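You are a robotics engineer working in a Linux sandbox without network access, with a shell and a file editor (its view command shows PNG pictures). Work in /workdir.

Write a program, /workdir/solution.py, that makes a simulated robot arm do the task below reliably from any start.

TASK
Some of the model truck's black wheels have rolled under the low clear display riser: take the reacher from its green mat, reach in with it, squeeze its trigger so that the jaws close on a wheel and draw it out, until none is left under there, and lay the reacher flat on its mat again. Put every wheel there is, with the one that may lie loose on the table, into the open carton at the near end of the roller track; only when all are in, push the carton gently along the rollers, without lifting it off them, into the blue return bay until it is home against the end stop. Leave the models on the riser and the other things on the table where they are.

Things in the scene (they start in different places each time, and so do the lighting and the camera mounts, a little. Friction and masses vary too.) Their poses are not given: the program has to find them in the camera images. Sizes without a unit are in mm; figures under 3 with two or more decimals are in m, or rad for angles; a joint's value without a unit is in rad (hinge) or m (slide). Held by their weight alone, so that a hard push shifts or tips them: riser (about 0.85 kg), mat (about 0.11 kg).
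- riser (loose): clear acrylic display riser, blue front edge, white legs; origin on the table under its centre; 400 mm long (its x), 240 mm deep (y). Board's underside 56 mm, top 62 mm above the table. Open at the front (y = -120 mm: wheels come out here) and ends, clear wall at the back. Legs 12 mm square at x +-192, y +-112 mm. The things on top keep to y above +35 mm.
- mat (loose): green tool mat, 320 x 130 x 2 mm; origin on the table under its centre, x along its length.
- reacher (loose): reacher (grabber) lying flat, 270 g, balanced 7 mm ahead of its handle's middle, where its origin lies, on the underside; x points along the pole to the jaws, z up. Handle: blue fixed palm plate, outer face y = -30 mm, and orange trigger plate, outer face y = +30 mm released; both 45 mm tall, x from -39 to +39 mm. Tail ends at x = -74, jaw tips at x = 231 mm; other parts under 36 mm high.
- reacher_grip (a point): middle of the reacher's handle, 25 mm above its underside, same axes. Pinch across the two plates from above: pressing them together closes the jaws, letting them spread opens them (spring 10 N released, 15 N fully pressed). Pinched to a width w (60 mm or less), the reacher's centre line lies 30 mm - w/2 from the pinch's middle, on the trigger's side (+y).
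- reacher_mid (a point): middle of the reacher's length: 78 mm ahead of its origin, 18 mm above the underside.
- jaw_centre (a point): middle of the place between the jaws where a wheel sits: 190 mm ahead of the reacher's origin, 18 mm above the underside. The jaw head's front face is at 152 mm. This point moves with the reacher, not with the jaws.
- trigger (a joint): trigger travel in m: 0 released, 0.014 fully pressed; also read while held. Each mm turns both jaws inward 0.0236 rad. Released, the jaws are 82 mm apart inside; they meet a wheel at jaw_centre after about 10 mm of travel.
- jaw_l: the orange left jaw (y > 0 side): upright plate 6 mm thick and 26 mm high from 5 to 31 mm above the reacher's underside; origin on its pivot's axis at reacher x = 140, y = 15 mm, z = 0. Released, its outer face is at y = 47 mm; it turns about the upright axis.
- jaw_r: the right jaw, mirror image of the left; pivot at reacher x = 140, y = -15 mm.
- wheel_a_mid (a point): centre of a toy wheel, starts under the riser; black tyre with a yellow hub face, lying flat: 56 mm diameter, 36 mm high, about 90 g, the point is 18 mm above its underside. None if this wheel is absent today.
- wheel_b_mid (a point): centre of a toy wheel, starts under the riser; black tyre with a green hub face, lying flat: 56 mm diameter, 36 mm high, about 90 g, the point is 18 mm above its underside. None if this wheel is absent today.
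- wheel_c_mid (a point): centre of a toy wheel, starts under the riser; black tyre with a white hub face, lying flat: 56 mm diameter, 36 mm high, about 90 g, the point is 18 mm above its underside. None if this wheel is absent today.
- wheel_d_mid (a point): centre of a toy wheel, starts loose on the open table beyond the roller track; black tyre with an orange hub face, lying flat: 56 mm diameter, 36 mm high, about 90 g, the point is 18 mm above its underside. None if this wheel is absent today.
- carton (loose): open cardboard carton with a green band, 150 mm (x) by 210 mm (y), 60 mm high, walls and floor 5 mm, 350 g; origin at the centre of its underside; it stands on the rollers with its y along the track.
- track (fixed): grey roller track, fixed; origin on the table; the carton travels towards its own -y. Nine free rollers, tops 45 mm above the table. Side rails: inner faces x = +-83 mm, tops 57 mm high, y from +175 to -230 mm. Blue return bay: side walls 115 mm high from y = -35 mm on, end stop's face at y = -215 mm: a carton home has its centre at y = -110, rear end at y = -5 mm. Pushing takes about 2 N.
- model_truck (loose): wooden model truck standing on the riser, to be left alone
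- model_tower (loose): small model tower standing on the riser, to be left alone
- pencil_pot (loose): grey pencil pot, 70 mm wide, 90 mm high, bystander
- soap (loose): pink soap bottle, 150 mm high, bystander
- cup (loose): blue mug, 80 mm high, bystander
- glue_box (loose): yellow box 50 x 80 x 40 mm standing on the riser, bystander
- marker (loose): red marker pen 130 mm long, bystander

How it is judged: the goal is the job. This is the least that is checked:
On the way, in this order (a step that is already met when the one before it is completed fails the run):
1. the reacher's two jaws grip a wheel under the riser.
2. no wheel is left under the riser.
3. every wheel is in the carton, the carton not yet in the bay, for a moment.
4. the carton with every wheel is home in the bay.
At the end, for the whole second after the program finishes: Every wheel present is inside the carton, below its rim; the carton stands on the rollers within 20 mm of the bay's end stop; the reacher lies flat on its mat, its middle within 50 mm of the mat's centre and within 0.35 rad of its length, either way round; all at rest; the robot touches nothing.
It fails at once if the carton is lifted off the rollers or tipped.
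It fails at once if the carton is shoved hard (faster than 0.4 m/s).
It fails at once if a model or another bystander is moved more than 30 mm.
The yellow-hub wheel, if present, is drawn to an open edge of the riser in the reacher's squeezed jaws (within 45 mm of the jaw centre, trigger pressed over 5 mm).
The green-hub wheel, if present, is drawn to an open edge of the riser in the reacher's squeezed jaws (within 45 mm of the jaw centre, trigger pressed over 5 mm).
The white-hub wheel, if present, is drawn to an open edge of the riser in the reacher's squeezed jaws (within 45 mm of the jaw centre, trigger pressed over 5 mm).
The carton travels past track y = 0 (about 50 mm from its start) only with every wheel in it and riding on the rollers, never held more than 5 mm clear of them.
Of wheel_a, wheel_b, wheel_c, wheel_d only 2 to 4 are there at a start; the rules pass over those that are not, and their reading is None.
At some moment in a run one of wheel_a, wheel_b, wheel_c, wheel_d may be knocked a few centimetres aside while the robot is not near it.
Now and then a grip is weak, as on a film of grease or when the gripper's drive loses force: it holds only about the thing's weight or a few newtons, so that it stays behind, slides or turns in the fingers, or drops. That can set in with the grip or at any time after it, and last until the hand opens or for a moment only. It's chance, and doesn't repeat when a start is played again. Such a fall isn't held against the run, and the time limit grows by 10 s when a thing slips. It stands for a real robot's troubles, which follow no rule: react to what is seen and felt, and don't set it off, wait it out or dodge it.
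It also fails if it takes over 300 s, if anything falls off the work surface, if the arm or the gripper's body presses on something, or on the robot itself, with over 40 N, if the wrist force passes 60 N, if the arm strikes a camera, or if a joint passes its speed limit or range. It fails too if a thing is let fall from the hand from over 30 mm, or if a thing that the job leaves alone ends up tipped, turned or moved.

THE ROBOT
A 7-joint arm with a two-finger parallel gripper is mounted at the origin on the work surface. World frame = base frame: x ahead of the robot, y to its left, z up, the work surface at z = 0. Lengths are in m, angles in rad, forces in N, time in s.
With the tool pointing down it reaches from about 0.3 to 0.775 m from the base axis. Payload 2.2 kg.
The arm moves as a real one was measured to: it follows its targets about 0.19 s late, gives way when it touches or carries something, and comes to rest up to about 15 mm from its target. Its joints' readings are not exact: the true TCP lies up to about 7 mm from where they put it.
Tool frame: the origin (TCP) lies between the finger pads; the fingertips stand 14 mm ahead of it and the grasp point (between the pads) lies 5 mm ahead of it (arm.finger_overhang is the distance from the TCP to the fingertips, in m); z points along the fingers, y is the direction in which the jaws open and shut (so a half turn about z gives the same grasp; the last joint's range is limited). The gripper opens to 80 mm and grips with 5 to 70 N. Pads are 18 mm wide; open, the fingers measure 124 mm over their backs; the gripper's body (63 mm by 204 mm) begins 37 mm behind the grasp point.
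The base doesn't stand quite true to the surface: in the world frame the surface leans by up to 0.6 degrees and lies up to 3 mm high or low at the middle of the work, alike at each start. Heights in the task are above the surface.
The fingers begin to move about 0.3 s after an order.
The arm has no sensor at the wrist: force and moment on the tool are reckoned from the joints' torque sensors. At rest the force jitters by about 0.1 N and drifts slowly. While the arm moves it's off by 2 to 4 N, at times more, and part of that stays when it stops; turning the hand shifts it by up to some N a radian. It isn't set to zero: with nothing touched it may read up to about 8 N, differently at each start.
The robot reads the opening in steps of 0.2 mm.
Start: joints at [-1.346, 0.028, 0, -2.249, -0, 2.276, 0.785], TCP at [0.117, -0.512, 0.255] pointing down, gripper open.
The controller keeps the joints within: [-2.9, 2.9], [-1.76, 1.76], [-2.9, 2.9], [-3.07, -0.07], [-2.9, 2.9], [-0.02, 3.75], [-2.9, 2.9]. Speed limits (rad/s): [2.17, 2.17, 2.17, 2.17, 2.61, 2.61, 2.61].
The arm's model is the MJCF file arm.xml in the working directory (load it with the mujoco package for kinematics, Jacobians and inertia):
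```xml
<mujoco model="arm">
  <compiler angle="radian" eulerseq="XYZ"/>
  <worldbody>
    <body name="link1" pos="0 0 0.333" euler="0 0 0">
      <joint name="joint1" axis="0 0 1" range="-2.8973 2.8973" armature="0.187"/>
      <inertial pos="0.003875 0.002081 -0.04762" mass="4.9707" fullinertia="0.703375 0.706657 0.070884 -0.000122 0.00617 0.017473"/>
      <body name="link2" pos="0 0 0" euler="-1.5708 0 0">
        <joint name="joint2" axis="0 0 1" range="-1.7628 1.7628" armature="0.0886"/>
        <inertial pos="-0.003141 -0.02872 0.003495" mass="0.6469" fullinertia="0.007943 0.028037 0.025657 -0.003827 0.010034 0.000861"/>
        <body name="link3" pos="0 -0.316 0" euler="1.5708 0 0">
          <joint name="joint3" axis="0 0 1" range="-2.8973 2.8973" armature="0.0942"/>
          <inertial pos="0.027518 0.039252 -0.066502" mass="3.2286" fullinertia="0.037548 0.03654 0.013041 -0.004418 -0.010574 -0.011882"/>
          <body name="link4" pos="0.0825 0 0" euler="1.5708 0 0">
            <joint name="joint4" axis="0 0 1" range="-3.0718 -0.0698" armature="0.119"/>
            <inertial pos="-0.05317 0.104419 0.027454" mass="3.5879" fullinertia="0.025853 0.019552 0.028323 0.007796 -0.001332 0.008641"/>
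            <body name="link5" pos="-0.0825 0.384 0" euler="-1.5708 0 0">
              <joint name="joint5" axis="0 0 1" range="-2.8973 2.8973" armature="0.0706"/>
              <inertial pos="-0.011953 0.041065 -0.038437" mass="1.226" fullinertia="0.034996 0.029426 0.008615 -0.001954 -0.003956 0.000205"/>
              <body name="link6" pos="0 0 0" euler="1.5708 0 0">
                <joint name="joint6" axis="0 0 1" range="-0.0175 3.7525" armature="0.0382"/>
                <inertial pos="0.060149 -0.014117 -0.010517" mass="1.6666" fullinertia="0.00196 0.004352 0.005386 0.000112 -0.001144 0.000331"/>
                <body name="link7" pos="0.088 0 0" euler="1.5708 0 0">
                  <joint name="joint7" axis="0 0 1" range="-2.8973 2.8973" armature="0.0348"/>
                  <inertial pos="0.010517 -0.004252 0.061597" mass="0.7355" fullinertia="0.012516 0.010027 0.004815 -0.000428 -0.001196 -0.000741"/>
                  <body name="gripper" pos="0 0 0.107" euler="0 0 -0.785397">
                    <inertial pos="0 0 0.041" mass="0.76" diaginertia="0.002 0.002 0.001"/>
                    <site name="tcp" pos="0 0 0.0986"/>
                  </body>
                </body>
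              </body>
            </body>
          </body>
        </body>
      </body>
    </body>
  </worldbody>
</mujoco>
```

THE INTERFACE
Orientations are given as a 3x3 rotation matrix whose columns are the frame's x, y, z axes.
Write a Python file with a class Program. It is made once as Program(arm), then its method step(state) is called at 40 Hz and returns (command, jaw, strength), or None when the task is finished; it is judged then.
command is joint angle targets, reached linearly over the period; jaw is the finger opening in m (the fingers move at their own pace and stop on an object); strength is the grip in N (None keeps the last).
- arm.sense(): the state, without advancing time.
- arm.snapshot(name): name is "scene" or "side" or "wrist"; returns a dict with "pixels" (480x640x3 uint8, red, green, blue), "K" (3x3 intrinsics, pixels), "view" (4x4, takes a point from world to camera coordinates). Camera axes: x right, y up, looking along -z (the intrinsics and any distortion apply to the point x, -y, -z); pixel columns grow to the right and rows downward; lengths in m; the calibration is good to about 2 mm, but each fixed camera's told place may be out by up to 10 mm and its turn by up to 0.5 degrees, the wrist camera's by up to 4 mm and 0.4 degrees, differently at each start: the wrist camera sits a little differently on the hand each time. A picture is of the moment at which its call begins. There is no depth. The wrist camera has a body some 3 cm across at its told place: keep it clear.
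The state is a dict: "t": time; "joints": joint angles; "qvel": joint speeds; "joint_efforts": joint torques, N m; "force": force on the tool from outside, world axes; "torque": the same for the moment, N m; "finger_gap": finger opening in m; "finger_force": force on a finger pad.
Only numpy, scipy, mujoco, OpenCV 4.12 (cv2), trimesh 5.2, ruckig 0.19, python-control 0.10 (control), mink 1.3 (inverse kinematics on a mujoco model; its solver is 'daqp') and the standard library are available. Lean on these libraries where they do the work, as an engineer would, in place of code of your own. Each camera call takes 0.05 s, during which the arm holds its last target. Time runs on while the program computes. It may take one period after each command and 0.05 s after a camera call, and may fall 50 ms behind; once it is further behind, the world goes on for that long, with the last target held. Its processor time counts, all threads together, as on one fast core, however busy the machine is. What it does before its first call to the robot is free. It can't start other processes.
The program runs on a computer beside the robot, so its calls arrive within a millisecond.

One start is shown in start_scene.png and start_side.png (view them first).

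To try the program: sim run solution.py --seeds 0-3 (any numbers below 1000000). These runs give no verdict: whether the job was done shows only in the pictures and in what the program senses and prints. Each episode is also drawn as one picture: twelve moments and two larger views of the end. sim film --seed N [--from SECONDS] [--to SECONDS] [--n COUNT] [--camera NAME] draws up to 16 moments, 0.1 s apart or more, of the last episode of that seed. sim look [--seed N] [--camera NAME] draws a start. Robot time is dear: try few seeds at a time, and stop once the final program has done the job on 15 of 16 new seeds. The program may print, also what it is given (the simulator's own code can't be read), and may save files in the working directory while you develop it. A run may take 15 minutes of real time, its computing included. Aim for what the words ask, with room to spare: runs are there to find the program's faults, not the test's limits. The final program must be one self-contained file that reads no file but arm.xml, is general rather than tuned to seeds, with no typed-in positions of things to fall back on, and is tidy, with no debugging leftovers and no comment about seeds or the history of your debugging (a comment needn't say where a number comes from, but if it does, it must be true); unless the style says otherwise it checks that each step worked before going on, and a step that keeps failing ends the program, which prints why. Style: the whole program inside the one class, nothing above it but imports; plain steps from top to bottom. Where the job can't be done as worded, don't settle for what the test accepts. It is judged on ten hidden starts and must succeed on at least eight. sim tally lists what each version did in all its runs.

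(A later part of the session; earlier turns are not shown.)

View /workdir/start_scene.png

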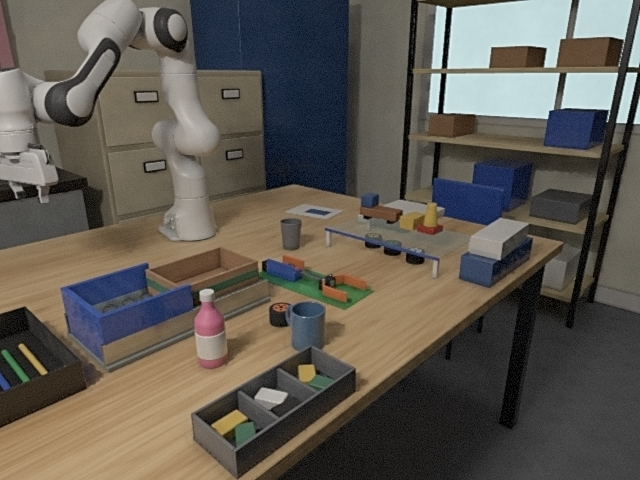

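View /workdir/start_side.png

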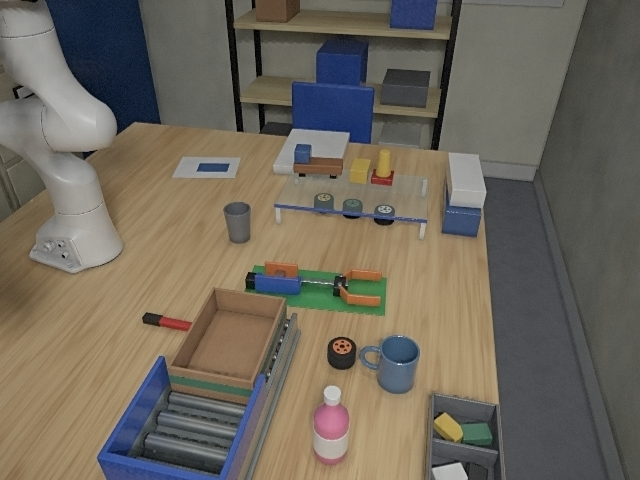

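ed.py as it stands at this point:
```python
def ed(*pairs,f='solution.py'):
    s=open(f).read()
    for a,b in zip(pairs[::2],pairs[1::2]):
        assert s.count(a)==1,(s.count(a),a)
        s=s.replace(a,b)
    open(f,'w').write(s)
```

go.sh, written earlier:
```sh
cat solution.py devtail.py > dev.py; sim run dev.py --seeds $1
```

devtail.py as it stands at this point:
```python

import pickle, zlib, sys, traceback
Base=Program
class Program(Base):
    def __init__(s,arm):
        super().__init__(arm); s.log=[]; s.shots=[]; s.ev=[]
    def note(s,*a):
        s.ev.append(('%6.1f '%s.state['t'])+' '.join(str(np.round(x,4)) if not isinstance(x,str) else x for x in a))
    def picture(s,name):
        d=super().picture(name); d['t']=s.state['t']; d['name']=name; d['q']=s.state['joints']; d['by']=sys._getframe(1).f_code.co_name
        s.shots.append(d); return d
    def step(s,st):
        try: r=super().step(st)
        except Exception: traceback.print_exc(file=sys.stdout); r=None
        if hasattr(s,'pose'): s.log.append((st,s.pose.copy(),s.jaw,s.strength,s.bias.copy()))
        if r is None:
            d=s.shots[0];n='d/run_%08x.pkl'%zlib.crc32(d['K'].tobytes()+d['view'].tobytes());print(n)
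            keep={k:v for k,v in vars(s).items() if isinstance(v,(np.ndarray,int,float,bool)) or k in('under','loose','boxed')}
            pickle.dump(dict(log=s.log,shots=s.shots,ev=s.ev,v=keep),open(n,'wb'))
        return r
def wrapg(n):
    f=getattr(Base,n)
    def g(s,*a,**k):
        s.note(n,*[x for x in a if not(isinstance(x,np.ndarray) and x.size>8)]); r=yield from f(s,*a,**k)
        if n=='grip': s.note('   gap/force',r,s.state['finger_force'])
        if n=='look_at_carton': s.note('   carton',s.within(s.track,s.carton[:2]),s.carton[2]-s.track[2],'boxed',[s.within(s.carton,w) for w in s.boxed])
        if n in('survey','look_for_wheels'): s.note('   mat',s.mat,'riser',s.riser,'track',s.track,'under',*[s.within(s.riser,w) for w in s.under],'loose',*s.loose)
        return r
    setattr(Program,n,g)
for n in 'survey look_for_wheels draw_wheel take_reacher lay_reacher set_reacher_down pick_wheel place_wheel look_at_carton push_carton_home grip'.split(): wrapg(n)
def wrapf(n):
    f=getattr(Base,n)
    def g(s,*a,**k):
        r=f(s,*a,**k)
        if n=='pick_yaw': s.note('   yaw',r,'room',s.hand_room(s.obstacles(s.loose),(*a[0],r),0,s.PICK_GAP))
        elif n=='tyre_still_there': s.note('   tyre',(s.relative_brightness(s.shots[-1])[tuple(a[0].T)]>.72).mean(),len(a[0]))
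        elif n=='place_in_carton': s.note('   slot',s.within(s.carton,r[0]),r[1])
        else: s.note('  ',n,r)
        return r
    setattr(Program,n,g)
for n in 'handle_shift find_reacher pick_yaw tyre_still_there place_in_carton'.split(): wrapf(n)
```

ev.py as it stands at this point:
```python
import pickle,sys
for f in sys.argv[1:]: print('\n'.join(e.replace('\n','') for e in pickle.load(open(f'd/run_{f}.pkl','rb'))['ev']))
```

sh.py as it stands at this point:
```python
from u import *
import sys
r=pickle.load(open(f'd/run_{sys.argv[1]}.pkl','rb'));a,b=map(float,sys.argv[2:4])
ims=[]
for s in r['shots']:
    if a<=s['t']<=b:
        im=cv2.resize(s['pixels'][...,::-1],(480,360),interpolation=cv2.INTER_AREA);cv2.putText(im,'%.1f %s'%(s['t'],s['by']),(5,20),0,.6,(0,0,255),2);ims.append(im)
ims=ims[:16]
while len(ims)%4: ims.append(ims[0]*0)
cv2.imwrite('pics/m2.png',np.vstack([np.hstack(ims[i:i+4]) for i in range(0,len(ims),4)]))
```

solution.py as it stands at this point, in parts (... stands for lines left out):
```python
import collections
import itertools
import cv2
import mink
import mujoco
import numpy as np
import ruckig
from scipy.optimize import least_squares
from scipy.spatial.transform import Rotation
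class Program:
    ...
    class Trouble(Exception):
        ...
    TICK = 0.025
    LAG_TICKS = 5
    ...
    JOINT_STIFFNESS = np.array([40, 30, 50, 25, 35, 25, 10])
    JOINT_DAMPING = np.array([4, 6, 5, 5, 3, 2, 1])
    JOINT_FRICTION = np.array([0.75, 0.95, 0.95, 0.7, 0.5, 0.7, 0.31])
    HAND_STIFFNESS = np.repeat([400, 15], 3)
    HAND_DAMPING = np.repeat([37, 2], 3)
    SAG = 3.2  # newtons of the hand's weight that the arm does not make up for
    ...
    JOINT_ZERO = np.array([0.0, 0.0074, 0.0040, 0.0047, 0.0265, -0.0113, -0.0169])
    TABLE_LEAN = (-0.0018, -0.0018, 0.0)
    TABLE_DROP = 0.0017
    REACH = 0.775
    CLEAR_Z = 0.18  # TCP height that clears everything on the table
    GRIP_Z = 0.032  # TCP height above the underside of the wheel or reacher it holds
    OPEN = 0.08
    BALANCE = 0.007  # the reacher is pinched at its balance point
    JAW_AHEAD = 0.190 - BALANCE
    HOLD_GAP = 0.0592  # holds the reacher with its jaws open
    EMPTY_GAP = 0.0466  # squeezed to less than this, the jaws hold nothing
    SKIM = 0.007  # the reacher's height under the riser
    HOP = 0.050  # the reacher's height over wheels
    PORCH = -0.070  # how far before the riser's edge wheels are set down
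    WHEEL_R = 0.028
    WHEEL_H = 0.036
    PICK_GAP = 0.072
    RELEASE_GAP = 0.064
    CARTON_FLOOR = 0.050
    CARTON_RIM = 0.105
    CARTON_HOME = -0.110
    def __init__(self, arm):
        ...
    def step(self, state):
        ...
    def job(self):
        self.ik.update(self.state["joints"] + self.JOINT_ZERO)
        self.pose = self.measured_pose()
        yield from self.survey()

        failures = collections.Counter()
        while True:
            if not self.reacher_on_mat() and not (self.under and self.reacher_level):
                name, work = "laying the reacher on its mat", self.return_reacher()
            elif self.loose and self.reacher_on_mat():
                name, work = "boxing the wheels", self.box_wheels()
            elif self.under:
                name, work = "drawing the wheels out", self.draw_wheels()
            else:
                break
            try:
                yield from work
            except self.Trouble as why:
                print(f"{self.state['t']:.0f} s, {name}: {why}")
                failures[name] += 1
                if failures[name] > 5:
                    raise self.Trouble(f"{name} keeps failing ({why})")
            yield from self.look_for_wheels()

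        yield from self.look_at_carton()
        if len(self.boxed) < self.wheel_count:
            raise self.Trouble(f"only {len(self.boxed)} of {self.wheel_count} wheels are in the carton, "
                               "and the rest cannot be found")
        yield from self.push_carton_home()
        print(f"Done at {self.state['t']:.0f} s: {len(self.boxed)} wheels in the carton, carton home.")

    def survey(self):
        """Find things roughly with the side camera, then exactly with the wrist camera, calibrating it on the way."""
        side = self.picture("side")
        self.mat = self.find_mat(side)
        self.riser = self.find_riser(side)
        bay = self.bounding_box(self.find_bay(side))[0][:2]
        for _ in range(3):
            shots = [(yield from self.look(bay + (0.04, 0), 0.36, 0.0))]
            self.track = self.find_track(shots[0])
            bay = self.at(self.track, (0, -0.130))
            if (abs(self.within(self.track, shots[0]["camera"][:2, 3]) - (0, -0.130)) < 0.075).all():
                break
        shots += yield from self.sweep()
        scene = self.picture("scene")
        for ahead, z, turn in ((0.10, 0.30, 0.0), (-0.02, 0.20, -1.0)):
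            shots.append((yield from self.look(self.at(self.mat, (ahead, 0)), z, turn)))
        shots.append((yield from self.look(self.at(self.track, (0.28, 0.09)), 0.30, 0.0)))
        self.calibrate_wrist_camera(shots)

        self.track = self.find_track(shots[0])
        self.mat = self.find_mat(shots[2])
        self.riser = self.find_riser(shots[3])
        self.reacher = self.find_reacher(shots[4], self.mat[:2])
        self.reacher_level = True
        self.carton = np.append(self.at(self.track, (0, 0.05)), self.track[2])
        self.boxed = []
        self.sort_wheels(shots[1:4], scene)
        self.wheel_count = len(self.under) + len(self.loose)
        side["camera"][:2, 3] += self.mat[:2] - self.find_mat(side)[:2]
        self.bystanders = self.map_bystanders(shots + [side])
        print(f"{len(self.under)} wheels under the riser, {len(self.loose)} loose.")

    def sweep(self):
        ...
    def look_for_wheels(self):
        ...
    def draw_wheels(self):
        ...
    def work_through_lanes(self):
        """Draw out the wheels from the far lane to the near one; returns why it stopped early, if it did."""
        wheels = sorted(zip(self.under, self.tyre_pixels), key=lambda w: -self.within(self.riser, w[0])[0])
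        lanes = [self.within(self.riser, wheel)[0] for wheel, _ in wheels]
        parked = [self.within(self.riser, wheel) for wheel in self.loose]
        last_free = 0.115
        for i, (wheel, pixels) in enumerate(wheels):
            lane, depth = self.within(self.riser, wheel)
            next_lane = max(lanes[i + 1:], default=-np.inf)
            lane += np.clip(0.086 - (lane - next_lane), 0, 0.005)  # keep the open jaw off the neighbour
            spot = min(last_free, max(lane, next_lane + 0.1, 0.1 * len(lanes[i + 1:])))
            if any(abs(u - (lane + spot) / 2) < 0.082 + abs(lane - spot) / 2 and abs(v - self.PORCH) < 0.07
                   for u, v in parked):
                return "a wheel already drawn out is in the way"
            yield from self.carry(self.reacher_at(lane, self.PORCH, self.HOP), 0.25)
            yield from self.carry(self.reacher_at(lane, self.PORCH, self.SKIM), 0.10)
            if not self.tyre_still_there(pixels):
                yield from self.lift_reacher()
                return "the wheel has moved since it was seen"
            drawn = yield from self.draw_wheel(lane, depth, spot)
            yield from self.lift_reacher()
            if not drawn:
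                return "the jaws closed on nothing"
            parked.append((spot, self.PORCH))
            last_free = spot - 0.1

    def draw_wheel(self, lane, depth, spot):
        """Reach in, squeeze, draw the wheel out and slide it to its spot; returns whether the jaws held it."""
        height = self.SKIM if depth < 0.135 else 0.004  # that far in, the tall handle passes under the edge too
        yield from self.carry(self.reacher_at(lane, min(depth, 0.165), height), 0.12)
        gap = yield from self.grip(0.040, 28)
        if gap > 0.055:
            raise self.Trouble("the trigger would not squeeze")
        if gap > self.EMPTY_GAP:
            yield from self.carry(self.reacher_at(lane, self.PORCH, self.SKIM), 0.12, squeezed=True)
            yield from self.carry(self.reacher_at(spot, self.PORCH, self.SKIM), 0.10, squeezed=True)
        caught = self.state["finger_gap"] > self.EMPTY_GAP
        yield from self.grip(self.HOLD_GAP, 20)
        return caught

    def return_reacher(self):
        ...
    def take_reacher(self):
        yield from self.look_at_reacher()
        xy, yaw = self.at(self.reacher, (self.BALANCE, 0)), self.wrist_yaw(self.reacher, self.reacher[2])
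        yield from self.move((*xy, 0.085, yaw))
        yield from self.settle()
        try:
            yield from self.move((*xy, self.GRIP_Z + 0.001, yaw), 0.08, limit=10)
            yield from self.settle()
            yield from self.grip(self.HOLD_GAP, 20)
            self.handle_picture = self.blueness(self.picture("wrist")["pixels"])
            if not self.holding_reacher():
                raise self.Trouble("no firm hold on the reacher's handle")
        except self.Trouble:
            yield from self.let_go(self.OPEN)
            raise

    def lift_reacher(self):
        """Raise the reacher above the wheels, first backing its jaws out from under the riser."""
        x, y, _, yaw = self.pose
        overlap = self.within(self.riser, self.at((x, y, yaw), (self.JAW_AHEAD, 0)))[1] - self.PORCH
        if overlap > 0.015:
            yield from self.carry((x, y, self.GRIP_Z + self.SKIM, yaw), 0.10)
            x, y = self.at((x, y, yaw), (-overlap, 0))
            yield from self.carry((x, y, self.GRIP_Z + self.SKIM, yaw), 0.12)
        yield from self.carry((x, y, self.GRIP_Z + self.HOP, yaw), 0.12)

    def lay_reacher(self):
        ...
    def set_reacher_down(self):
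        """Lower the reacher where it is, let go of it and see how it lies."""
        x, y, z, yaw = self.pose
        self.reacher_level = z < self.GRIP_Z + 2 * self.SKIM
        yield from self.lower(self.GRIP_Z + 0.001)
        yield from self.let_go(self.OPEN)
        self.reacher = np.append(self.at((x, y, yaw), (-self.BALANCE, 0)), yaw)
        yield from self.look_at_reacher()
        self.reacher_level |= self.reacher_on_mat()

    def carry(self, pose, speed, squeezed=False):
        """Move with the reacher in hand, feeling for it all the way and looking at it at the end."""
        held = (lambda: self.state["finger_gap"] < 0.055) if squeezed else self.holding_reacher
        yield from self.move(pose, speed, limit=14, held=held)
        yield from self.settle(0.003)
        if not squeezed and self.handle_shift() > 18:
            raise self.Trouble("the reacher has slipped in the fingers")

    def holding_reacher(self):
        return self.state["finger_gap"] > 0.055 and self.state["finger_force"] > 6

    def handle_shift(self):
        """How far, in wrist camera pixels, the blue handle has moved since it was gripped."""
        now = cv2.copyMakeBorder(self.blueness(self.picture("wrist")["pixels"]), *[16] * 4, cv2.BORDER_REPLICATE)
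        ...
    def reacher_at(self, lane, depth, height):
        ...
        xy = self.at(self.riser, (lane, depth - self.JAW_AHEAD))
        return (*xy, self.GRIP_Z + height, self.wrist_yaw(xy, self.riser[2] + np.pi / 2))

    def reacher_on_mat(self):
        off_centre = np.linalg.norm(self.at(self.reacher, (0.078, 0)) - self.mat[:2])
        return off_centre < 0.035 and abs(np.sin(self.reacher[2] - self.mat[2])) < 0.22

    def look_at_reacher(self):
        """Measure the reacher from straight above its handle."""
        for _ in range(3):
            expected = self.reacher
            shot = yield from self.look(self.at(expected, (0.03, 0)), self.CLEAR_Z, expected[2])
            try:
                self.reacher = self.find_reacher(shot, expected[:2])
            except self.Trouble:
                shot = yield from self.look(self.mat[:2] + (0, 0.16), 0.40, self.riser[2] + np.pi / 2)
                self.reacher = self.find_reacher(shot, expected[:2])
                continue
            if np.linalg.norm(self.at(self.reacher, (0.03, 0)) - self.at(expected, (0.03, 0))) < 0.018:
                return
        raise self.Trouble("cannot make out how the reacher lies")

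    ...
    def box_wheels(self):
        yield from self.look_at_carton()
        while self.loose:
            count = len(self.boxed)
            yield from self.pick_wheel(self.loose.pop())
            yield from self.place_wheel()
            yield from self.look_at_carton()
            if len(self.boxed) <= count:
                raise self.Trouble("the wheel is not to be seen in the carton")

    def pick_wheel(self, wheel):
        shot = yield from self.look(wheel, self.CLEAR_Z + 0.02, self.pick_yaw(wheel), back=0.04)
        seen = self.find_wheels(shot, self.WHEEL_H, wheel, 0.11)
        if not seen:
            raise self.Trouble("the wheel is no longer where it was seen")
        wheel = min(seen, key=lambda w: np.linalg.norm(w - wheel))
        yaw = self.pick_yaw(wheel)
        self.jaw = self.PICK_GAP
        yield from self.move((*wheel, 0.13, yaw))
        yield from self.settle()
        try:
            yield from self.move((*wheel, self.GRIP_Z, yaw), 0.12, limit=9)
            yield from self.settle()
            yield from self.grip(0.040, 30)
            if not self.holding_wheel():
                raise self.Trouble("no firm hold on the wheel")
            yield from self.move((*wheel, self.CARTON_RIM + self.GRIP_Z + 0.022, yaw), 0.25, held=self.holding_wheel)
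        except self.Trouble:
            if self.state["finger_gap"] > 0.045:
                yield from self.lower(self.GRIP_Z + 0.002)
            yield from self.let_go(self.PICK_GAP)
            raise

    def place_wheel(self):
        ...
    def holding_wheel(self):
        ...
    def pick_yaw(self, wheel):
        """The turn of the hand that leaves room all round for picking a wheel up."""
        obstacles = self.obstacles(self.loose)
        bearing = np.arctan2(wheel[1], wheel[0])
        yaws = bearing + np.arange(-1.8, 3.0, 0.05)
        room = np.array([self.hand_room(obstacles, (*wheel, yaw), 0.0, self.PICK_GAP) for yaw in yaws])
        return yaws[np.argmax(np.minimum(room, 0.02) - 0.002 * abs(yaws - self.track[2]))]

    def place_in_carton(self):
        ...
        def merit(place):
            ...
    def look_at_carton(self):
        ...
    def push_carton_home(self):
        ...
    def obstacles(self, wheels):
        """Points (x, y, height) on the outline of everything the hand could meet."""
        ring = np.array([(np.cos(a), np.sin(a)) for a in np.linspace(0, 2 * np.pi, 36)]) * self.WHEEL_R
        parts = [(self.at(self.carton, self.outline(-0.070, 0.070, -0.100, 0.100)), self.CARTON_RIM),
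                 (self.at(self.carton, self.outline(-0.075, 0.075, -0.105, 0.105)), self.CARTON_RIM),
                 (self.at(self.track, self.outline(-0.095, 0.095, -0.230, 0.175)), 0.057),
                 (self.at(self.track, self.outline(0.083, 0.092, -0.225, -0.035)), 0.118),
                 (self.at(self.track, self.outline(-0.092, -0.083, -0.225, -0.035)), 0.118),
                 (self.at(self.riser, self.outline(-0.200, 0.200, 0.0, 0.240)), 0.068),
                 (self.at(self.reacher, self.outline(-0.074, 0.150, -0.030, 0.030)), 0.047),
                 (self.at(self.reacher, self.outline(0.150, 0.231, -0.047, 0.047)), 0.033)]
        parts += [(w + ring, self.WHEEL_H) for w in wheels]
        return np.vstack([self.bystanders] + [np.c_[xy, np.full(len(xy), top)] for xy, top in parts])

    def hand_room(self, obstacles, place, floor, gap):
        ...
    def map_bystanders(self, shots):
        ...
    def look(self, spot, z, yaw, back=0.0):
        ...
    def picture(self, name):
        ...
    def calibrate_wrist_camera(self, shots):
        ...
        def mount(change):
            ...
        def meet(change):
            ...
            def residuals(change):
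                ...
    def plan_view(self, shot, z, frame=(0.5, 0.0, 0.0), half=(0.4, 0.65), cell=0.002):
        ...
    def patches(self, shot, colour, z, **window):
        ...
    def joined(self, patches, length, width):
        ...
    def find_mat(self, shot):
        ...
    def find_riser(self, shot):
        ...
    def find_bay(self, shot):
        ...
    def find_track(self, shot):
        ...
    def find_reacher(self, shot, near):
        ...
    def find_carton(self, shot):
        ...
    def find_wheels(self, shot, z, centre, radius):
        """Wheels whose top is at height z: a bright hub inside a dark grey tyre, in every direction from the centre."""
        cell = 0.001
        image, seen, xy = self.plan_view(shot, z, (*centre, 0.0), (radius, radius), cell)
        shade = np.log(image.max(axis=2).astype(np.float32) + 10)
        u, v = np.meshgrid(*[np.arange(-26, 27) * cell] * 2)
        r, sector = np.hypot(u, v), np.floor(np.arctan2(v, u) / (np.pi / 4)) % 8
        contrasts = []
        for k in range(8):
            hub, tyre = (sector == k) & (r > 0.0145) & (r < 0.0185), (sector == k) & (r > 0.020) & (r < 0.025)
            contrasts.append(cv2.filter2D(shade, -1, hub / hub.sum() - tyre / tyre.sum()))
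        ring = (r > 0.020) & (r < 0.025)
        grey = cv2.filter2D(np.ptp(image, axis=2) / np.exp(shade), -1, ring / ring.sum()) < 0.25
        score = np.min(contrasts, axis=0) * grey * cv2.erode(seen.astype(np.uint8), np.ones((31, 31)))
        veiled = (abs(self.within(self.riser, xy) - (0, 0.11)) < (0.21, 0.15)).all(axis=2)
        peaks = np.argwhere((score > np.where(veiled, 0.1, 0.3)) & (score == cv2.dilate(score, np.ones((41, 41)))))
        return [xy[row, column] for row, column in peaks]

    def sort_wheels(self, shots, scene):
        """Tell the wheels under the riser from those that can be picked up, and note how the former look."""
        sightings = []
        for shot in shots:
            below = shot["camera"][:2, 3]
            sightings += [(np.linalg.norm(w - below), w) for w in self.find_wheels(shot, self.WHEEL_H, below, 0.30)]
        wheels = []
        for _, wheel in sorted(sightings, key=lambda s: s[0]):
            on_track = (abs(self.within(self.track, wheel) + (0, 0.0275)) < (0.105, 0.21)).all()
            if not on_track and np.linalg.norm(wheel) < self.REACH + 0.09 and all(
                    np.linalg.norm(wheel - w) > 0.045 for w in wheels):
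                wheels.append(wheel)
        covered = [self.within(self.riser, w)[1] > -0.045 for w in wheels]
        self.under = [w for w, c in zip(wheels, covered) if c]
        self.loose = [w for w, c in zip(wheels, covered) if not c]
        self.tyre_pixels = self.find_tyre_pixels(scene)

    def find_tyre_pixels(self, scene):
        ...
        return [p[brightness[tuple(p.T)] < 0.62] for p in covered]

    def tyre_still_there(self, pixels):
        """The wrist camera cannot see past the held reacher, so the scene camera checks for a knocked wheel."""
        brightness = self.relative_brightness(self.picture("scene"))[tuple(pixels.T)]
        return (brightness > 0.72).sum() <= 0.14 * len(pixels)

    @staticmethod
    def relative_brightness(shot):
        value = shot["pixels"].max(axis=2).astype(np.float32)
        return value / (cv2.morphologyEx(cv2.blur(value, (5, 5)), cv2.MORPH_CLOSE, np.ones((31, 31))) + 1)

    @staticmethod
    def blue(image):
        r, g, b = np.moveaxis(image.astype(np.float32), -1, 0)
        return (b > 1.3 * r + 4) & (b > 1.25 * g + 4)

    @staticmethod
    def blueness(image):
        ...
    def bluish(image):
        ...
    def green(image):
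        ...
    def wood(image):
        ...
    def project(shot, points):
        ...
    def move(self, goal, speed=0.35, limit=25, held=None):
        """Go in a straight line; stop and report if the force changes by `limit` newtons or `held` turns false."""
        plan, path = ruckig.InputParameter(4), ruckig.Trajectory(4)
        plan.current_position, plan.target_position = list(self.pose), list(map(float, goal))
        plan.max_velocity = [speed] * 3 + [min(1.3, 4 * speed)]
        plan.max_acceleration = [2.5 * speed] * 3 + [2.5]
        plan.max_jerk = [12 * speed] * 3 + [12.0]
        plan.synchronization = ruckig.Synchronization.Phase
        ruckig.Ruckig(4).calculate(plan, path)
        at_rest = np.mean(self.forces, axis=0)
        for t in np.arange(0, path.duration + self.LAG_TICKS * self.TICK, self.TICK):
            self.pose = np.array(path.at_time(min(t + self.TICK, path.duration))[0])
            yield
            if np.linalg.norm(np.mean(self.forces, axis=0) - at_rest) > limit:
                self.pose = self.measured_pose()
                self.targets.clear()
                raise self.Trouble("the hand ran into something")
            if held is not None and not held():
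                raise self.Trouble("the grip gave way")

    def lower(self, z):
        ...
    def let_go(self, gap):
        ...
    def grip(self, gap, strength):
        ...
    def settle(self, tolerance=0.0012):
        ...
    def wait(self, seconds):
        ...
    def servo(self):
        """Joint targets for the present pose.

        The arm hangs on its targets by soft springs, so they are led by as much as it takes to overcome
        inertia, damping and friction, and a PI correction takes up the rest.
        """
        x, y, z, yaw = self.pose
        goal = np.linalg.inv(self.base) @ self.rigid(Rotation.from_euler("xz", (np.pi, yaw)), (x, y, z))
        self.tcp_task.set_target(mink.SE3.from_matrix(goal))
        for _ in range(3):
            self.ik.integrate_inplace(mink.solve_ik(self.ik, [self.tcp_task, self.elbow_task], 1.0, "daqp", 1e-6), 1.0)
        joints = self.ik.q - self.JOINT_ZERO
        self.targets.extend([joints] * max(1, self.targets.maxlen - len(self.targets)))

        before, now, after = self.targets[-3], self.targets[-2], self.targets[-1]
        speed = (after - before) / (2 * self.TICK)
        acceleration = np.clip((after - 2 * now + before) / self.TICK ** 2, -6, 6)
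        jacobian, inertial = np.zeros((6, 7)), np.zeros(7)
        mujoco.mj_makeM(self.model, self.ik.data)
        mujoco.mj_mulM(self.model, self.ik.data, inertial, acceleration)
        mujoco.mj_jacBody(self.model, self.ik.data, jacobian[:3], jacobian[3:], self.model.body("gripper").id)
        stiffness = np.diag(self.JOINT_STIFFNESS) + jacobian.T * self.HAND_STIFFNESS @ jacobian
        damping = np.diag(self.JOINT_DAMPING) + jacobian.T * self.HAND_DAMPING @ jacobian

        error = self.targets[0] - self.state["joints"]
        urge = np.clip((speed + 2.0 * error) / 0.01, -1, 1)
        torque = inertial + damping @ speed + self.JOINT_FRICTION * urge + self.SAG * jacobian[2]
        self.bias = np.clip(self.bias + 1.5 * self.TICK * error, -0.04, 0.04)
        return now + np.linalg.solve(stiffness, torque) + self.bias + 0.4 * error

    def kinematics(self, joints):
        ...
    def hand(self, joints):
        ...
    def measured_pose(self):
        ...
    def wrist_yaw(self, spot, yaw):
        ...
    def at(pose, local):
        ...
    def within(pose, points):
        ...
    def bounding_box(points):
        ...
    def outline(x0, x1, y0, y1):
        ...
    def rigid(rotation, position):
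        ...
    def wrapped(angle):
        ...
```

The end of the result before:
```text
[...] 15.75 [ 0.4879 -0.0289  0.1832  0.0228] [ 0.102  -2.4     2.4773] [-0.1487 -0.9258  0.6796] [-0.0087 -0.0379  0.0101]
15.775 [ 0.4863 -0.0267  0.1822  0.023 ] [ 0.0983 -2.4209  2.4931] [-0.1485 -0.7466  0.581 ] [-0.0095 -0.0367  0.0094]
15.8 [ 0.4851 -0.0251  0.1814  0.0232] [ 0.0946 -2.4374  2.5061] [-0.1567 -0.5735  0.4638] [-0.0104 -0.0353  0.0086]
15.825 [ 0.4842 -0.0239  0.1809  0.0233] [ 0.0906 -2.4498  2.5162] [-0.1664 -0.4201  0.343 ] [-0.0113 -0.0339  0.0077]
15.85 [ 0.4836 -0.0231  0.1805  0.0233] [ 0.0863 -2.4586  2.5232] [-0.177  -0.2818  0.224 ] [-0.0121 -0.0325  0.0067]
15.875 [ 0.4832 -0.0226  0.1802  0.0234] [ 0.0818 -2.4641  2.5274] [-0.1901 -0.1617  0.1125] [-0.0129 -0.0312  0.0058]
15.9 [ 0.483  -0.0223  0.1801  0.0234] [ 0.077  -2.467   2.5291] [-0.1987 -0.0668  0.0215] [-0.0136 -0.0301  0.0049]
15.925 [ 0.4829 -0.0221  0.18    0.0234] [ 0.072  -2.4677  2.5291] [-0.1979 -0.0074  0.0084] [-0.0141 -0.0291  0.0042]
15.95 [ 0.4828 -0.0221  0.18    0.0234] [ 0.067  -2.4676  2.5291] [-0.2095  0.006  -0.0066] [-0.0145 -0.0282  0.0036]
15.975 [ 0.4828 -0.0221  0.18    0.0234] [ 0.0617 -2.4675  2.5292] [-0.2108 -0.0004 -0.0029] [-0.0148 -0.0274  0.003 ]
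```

```bash
cd /workdir; python - <<'E'
from ed import ed
s=open('solution.py').read()
def seg(a,b): i=s.index(a);return s[i:s.index(b,i)]
ed('''        ruckig.Ruckig(4).calculate''','''        plan.minimum_duration = abs(np.hypot(*goal[:2]) - np.hypot(*self.pose[:2])) / 0.15  # spares the elbow
        ruckig.Ruckig(4).calculate''',
'''        wheels = sorted(zip(self.under, self.tyre_pixels), key=lambda w: -self.within(self.riser, w[0])[0])
        lanes = [self.within(self.riser, wheel)[0] for wheel, _ in wheels]
        parked = [self.within(self.riser, wheel) for wheel in self.loose]
        last_free = 0.115
        for i, (wheel, pixels) in enumerate(wheels):
''','''        wheels = sorted(self.under, key=lambda wheel: -self.within(self.riser, wheel)[0])
        lanes = [self.within(self.riser, wheel)[0] for wheel in wheels]
        parked, last_free = [], 0.115
        for i, wheel in enumerate(wheels):
''',
seg("            if any(abs(u - (lane + spot)","            drawn = yield"),'''            if not self.lane_is_clear(lane, spot, self.loose + parked):
                return "a wheel already drawn out is in the way"
            yield from self.carry(self.reacher_at(lane, self.PORCH, self.HOP), 0.25)
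            if parked and self.tyre_missing(parked[-1]) > 0.3:
                return "the wheel drawn out last has moved"
            yield from self.carry(self.reacher_at(lane, self.PORCH, self.SKIM), 0.10)
            doubted_before = any(np.linalg.norm(wheel - other) < 0.005 for other in self.doubted)
            if depth > 0.045 and not doubted_before and self.tyre_missing(wheel, self.scene_before) > 0.16:
                self.doubted.append(wheel)
                yield from self.lift_reacher()
                return "the wheel has moved since it was seen"
''',
'''            parked.append((spot, self.PORCH))
            last_free = spot - 0.1
''','''            parked.append(self.at(self.riser, (spot - 0.004, self.PORCH - 0.005)))
            last_free = spot - 0.1

    def lane_is_clear(self, lane, spot, wheels):
        return not any(abs(u - (lane + spot) / 2) < 0.080 + abs(lane - spot) / 2 and -0.36 < v < 0
                       for u, v in (self.within(self.riser, wheel) for wheel in wheels))
''',
'''min(depth, 0.165), height), 0.12)''','''min(depth, 0.165), height), 0.12, limit=5)''',
'''        yield from self.grip(self.HOLD_GAP, 20)
        return caught''','''        yield from self.grip(self.HOLD_GAP, 20)
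        self.check_handle()
        return caught''',
seg("    def carry(self","    def holding_reacher"),'''    def carry(self, pose, speed, limit=14, squeezed=False):
        """Move with the reacher in hand, feeling for it all the way and looking at it at the end."""
        held = (lambda: 0.044 < self.state["finger_gap"] < 0.055) if squeezed else self.holding_reacher
        yield from self.move(pose, speed, limit, held)
        yield from self.settle(0.003)
        if not squeezed:
            self.check_handle()

    def check_handle(self):
        if self.handle_shift() > 11:
            raise self.Trouble("the reacher has slipped in the fingers")

''',
'''        x, y, z, yaw = self.pose
        self.reacher_level = z < self.GRIP_Z + 2 * self.SKIM
''','''        x, y, _, yaw = self.pose
''',
'''        self.reacher_level |= self.reacher_on_mat()
''','',
'''        self.reacher_level = True
''','',
'''(self.under and self.reacher_level)''','''(self.under and self.jaws_under_riser())''',
'''    def look_at_reacher(self):''','''    def jaws_under_riser(self):
        """There the reacher can only lie flat; anywhere else off the mat it might rest on a wheel."""
        return self.within(self.riser, self.at(self.reacher, (0.22, 0)))[1] > 0

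    def look_at_reacher(self):''',
"        self.boxed = []\n","        self.boxed, self.doubted = [], []\n",
'''            yield from self.pick_wheel(self.loose.pop())
''','''            self.loose.sort(key=lambda wheel: self.pick_yaw(wheel)[1])
            yield from self.pick_wheel(self.loose.pop())
''',
"self.CLEAR_Z + 0.02, self.pick_yaw(wheel), back","self.CLEAR_Z + 0.02, self.pick_yaw(wheel)[0], back",
"        yaw = self.pick_yaw(wheel)\n","        yaw = self.pick_yaw(wheel)[0]\n",
'''for picking a wheel up."""
        obstacles = self.obstacles(self.loose)
''','''for picking a wheel up, and that room."""
        obstacles = self.obstacles([other for other in self.loose if other is not wheel])
        obstacles = obstacles[np.linalg.norm(obstacles[:, :2] - wheel, axis=1) < 0.15]
''',
'''        return yaws[np.argmax(np.minimum(room, 0.02) - 0.002 * abs(yaws - self.track[2]))]
''','''        best = np.argmax(np.minimum(room, 0.02) - 0.002 * abs(yaws - self.track[2]))
        return yaws[best], room[best]
''',
'''cv2.filter2D(np.ptp(image, axis=2) / np.exp(shade), -1, ring / ring.sum()) < 0.25''','''cv2.filter2D(np.ptp(image, axis=2) / (np.exp(shade) + 20), -1, ring / ring.sum()) < 0.22''',
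seg("        self.tyre_pixels = self.find_tyre","    @staticmethod\n    def relative_brightness"),'''        self.scene_before = scene
        if self.under:
            brightness = self.relative_brightness(scene)
            pixels = np.vstack([self.tyre_pixels(scene, wheel) for wheel in self.under])
            self.scene_shift = min(itertools.product(range(-9, 10), repeat=2),
                                   key=lambda shift: brightness[tuple((pixels + shift).T)].sum())

    def tyre_pixels(self, scene, wheel):
        """The rows and columns that a wheel's tread covers in the scene camera's picture."""
        mask = np.zeros((480, 640), np.uint8)
        for levels, value in (((0, self.WHEEL_H), 1), ((self.WHEEL_H,), 0)):
            rims = np.array([(*xy, z) for xy in self.rim(wheel) for z in levels])
            hull = cv2.convexHull(np.round(self.project(scene, rims) * 16).astype(np.int32))
            cv2.fillConvexPoly(mask, hull, value, shift=4)
        return np.argwhere(mask)

    def tyre_missing(self, wheel, before=None):
        """The share of a wheel's tread that is not dark where it should be (and was, in the picture `before`).

        The wrist camera cannot see past the held reacher, so this is how a knocked wheel is noticed meanwhile.
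        """
        scene = self.picture("scene")
        pixels = self.tyre_pixels(scene, wheel) + self.scene_shift
        if before is not None:
            pixels = pixels[self.relative_brightness(before)[tuple(pixels.T)] < 0.62]
        return (self.relative_brightness(scene)[tuple(pixels.T)] > 0.72).sum() / max(len(pixels), 1)

''',
'''        ring = np.array([(np.cos(a), np.sin(a)) for a in np.linspace(0, 2 * np.pi, 36)]) * self.WHEEL_R
''','',"(w + ring, self.WHEEL_H) for w in wheels","(self.rim(wheel), self.WHEEL_H) for wheel in wheels",
'''    @staticmethod
    def outline(''','''    def rim(self, wheel):
        angles = np.linspace(0, 2 * np.pi, 36)
        return wheel + self.WHEEL_R * np.c_[np.cos(angles), np.sin(angles)]

    @staticmethod
    def outline(''')
ed("s.shots.append(d); return d","s.shots.append(d); return d",
"            pickle.dump(dict(log=s.log,shots=s.shots,","            s.shots=[dict(d,pixels=cv2.imencode('.jpg',d['pixels'],[1,97,cv2.IMWRITE_JPEG_SAMPLING_FACTOR,cv2.IMWRITE_JPEG_SAMPLING_FACTOR_444])[1]) for d in s.shots]\n            pickle.dump(dict(log=s.log,shots=s.shots,",
"""        if n=='pick_yaw': s.note('   yaw',r,'room',s.hand_room(s.obstacles(s.loose),(*a[0],r),0,s.PICK_GAP))
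        elif n=='tyre_still_there': s.note('   tyre',(s.relative_brightness(s.shots[-1])[tuple(a[0].T)]>.72).mean(),len(a[0]))
        elif""","""        if n=='pick_yaw':
            if sys._getframe(1).f_code.co_name=='pick_wheel': s.note('   yaw,room',r)
        elif n=='tyre_missing': s.note('   tyre','parked' if len(a)==1 else 'under',r)
        elif""","pick_yaw tyre_still_there","pick_yaw tyre_missing",f='devtail.py')
E
cat >> u.py <<'E'
def run(f):
    r=pickle.load(open(f'd/run_{f}.pkl','rb'))
    for s in r['shots']:
        if s['pixels'].ndim<3: s['pixels']=cv2.imdecode(s['pixels'],1)
    return r
E
sed -i "s/r=pickle.load(open(f'd\/run_{sys.argv\[1\]}.pkl','rb'))/r=run(sys.argv[1])/" sh.py pl.py
cat > evs.sh <<'E'
for f in "$@"; do echo "== $f"; python ev.py $f | grep -v -E " grip |look_at_carton|handle_shift [0-4]\.|place_wheel|gap/force 0.0(8|594|554|64) |look_for_wheels"; done
E
time bash go.sh 4-6 | tee out; bash evs.sh $(grep -o 'run_[0-9a-f]*' out | cut -c5-)
```

```text
seed 4: ran (106.07 s, 3.77 s of it while the program computed)
  peaks (forces smoothed over 0.04 s; joint_speed as a share of its limit): {'wrist_N': 9.08, 'joint_speed': 0.7}
  printed:
    2 wheels under the riser, 0 loose.
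    Done at 105 s: 2 wheels in the carton, carton home.
    d/run_2d978e7e.pkl
seed 5: ran (174.37 s, 6.52 s of it while the program computed)
  peaks (forces smoothed over 0.04 s; joint_speed as a share of its limit): {'wrist_N': 9.43, 'joint_speed': 0.76}
  printed:
    1 wheels under the riser, 1 loose.
    52 s, drawing the wheels out: the reacher has slipped in the fingers
    77 s, drawing the wheels out: the reacher has slipped in the fingers
    98 s, drawing the wheels out: the reacher has slipped in the fingers
    131 s, drawing the wheels out: the reacher has slipped in the fingers
    Done at 173 s: 2 wheels in the carton, carton home.
    d/run_5fd8b9fc.pkl
seed 6: ran (249.93 s, 5.96 s of it while the program computed)
  peaks (forces smoothed over 0.04 s; joint_speed as a share of its limit): {'wrist_N': 20.24, 'joint_speed': 0.87}
  printed:
    2 wheels under the riser, 0 loose.
    46 s, drawing the wheels out: the wheel has moved since it was seen
    79 s, boxing the wheels: the chosen place in the carton was not free
    114 s, boxing the wheels: the chosen place in the carton was not free
    147 s, boxing the wheels: the chosen place in the carton was not free
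    181 s, boxing the wheels: the chosen place in the carton was not free
    215 s, boxing the wheels: the chosen place in the carton was not free
    248 s, boxing the wheels: the chosen place in the carton was not free
    Giving up at 248 s: boxing the wheels keeps failing (the chosen place in the carton was not free)
    d/run_6796c240.pkl
seed 4 drawn, picture: /workdir/pics/film_25_4.png
seed 5 drawn, picture: /workdir/pics/film_25_5.png
seed 6 drawn, picture: /workdir/pics/film_25_6.png
3 run
== 2d978e7e
   0.0 survey
  12.8    find_reacher [ 0.5296 -0.0339 -0.0078]
  12.8    mat [ 0.5965 -0.0292 -0.0143] riser [0.61   0.2298 0.0264] track [ 0.4733 -0.3199 -0.0316] under [-0.0065  0.0932] [0.0805 0.0939] loose
  12.8 take_reacher
  16.4    find_reacher [ 0.5259 -0.0335  0.    ]
  24.5    tyre under 0.0238
  24.5 draw_wheel 0.0805 0.0939 0.1
  27.4    gap/force 0.0488 27.9891
  33.5    tyre parked 0.1196
  34.8    tyre under 0.0
  34.8 draw_wheel -0.0065 0.0932 0.0
  37.7    gap/force 0.0484 27.9905
  42.4 lay_reacher
  44.8 set_reacher_down
  48.9    find_reacher [ 0.5186 -0.0269 -0.0165]
  54.1    mat [ 0.5967 -0.0292 -0.0133] riser [0.61   0.2298 0.0264] track [ 0.4733 -0.3199 -0.0316] under loose [0.606  0.1565] [0.706  0.1605]
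  57.1    carton [0.002 0.037] 0.0 boxed []
  57.1 pick_wheel [0.606  0.1565]
  57.1    yaw,room [-1.4973  0.02  ]
  59.4    yaw,room [-1.4977  0.019 ]
  63.9    slot [-0.034 -0.042] -0.0316
  70.5    carton [0.002 0.038] -0.02 boxed [[-0.0338 -0.0438]]
  70.5 pick_wheel [0.706  0.1605]
  70.5    yaw,room [-1.3765  0.0212]
  72.8    yaw,room [-1.3782  0.0226]
  77.3    slot [ 0.034 -0.042] -0.0516
  84.0    carton [0.002  0.0379] -0.02 boxed [[ 0.0332 -0.0423] [-0.0338 -0.0438]]
  89.4    mat [ 0.5966 -0.029  -0.0122] riser [0.61   0.2298 0.0264] track [ 0.4733 -0.3199 -0.0316] under loose
  92.4    carton [0.002  0.0379] -0.02 boxed [[ 0.0332 -0.0423] [-0.0338 -0.0438]]
  92.4 push_carton_home
 104.5    carton [ 0.002  -0.1063] 0.0 boxed [[ 0.0324 -0.043 ] [-0.0346 -0.0441]]
== 5fd8b9fc
   0.0 survey
  12.9    find_reacher [ 0.5222 -0.0044  0.0871]
  12.9    mat [ 5.985e-01 -3.000e-04  9.070e-02] riser [0.605  0.2168 0.0152] track [ 0.4653 -0.3325  0.    ] under [-0.0809  0.1169] loose [ 0.6569 -0.1998]
  16.3    carton [0.0096 0.0308] -0.02 boxed []
  16.3 pick_wheel [ 0.6569 -0.1998]
  16.3    yaw,room [0.2547 0.0153]
  17.9    yaw,room [0.2547 0.0153]
  22.4    slot [-0.034 -0.042] -0.02
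  29.5    carton [0.009  0.0306] -0.02 boxed [[-0.0332 -0.0417]]
  34.9    mat [ 5.984e-01 -1.000e-04  9.070e-02] riser [0.605  0.2168 0.0152] track [ 0.4653 -0.3325  0.    ] under [-0.0807  0.1174] loose
  34.9 take_reacher
  37.6    find_reacher [ 0.516  -0.0052  0.0864]
  45.6    tyre under 0.0143
  45.6 draw_wheel -0.0807 0.1174 0.0
  48.0    handle_shift inf
  48.0 set_reacher_down
  51.6    find_reacher [0.5239 0.1432 1.5708]
  56.4    mat [ 5.985e-01 -2.000e-04  8.900e-02] riser [0.605  0.2168 0.0152] track [ 0.4653 -0.3325  0.    ] under [-0.0806  0.1174] loose
  56.4 take_reacher
  58.3    find_reacher [0.5238 0.1433 1.5708]
  67.8    tyre under 0.7654
  69.0 lay_reacher
  71.3    handle_shift inf
  71.3 set_reacher_down
  76.7    find_reacher [ 0.5209 -0.0067  0.0942]
  81.8    mat [ 5.984e-01 -3.000e-04  9.200e-02] riser [0.605  0.2168 0.0152] track [ 0.4653 -0.3325  0.    ] under [-0.0806  0.1173] loose
  81.8 take_reacher
  84.3    find_reacher [ 0.5209 -0.0067  0.093 ]
  92.4 draw_wheel -0.0806 0.1173 0.0
  94.7    handle_shift inf
  94.7 set_reacher_down
  98.3    find_reacher [0.5244 0.143  1.5792]
 103.1    mat [ 5.984e-01 -3.000e-04  9.070e-02] riser [0.605  0.2168 0.0152] track [ 0.4653 -0.3325  0.    ] under [-0.0807  0.1175] loose
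 103.1 take_reacher
 104.9    find_reacher [0.5244 0.1433 1.5873]
 114.2 draw_wheel -0.0807 0.1175 0.0
 117.3    gap/force 0.0476 27.9676
 123.0 lay_reacher
 125.3    handle_shift inf
 125.3 set_reacher_down
 130.7    find_reacher [ 0.5218 -0.0066  0.0831]
 135.8    mat [ 5.985e-01 -3.000e-04  9.070e-02] riser [0.605  0.2168 0.0152] track [ 0.4653 -0.3325  0.    ] under loose [0.6007 0.1412]
 138.8    carton [0.009  0.0305] -0.01 boxed [[-0.0183 -0.0712]]
 138.8 pick_wheel [0.6007 0.1412]
 138.8    yaw,room [-1.3691  0.0218]
 141.2    yaw,room [-1.3691  0.0218]
 145.7    slot [-0.034  0.042] -0.01
 152.1    carton [0.009  0.0304] -0.01 boxed [[-0.0183 -0.0712] [-0.0344  0.0417]]
 157.5    mat [ 5.985e-01 -2.000e-04  9.070e-02] riser [0.605  0.2168 0.0152] track [ 0.4653 -0.3325  0.    ] under loose
 160.5    carton [0.009  0.0303] -0.02 boxed [[-0.0176 -0.0714] [-0.0348  0.0413]]
 160.5 push_carton_home
 172.6    carton [ 0.003  -0.1099] -0.02 boxed [[-0.0136 -0.0703] [-0.0309  0.0424]]
== 6796c240
   0.0 survey
  15.3    find_reacher [ 0.5247 -0.016  -0.1702]
  15.3    mat [ 0.5915 -0.0224 -0.1456] riser [ 0.601   0.2235 -0.043 ] track [ 0.4927 -0.6423 -3.1244] under [-0.0858  0.1155] [0.0943 0.0692] loose
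  15.3 take_reacher
  19.4    find_reacher [ 0.5143 -0.0144 -0.1679]
  27.6    tyre under 0.0058
  27.6 draw_wheel 0.0943 0.0692 0.1
  30.3    gap/force 0.0476 27.9897
  36.3    tyre parked 0.1358
  37.6    tyre under 0.8966
  38.9 lay_reacher
  41.3 set_reacher_down
  45.5    find_reacher [ 0.5143 -0.0114 -0.1474]
  52.4    mat [ 0.5915 -0.0224 -0.1448] riser [ 0.601   0.2235 -0.043 ] track [ 0.4927 -0.6423 -3.1244] under loose [0.6924 0.1428]
  57.8    carton [ 0.0004 -0.002 ] -0.03 boxed []
  57.8 pick_wheel [0.6924 0.1428]
  57.8    yaw,room [-1.5966  0.0429]
  60.9    yaw,room [-1.5963  0.0429]
  65.4    slot [-0.034 -0.042] -3.1544
  78.2    gap/force 0.072 0.0
  87.0    mat [ 0.5915 -0.0224 -0.1456] riser [ 0.601   0.2235 -0.043 ] track [ 0.4927 -0.6423 -3.1244] under loose [0.6923 0.1428]
  92.3    carton [-0.0023 -0.0059] -0.07 boxed []
  92.3 pick_wheel [0.6923 0.1428]
  92.3    yaw,room [-1.5966  0.0429]
  95.3    yaw,room [-1.5964  0.0429]
  99.8    slot [-0.034 -0.042] -3.1944
 112.6    gap/force 0.072 0.0
 121.4    mat [ 0.5916 -0.0225 -0.146 ] riser [ 0.601   0.2235 -0.043 ] track [ 0.4927 -0.6423 -3.1244] under loose [0.6924 0.1427]
 126.8    carton [ 0.0019 -0.0038] 0.07 boxed []
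 126.8 pick_wheel [0.6924 0.1427]
 126.8    yaw,room [-1.5968  0.043 ]
 129.9    yaw,room [-1.5965  0.043 ]
 134.4    slot [-0.034 -0.042] -3.0544
 146.1    gap/force 0.072 0.0
 154.9    mat [ 0.5915 -0.0225 -0.146 ] riser [ 0.601   0.2235 -0.043 ] track [ 0.4927 -0.6423 -3.1244] under loose [0.6924 0.1426]
 160.3    carton [ 0.002  -0.0036] 0.06 boxed []
 160.3 pick_wheel [0.6924 0.1426]
 160.3    yaw,room [-1.5969  0.0431]
 163.3    yaw,room [-1.5966  0.0431]
 167.8    slot [-0.034 -0.042] -3.0644
 179.9    gap/force 0.072 0.0
 188.7    mat [ 0.5916 -0.0224 -0.145 ] riser [ 0.601   0.2235 -0.043 ] track [ 0.4927 -0.6423 -3.1244] under loose [0.6925 0.1417]
 194.0    carton [ 0.003  -0.0034] 0.07 boxed []
 194.0 pick_wheel [0.6925 0.1417]
 194.0    yaw,room [-1.5982  0.0442]
 197.0    yaw,room [-1.5979  0.0441]
 201.5    slot [-0.034 -0.042] -3.0544
 213.3    gap/force 0.072 0.0
 222.1    mat [ 0.5916 -0.0224 -0.1453] riser [ 0.601   0.2235 -0.043 ] track [ 0.4927 -0.6423 -3.1244] under loose [0.6924 0.1416]
 227.5    carton [ 0.002  -0.0033] 0.07 boxed []
 227.5 pick_wheel [0.6924 0.1416]
 227.5    yaw,room [-1.5983  0.0442]
 230.5    yaw,room [-1.598   0.0442]
 235.0    slot [-0.034 -0.042] -3.0544
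 247.1    gap/force 0.072 0.0

real	6m7.634s
user	0m0.042s
sys	0m0.030s
```

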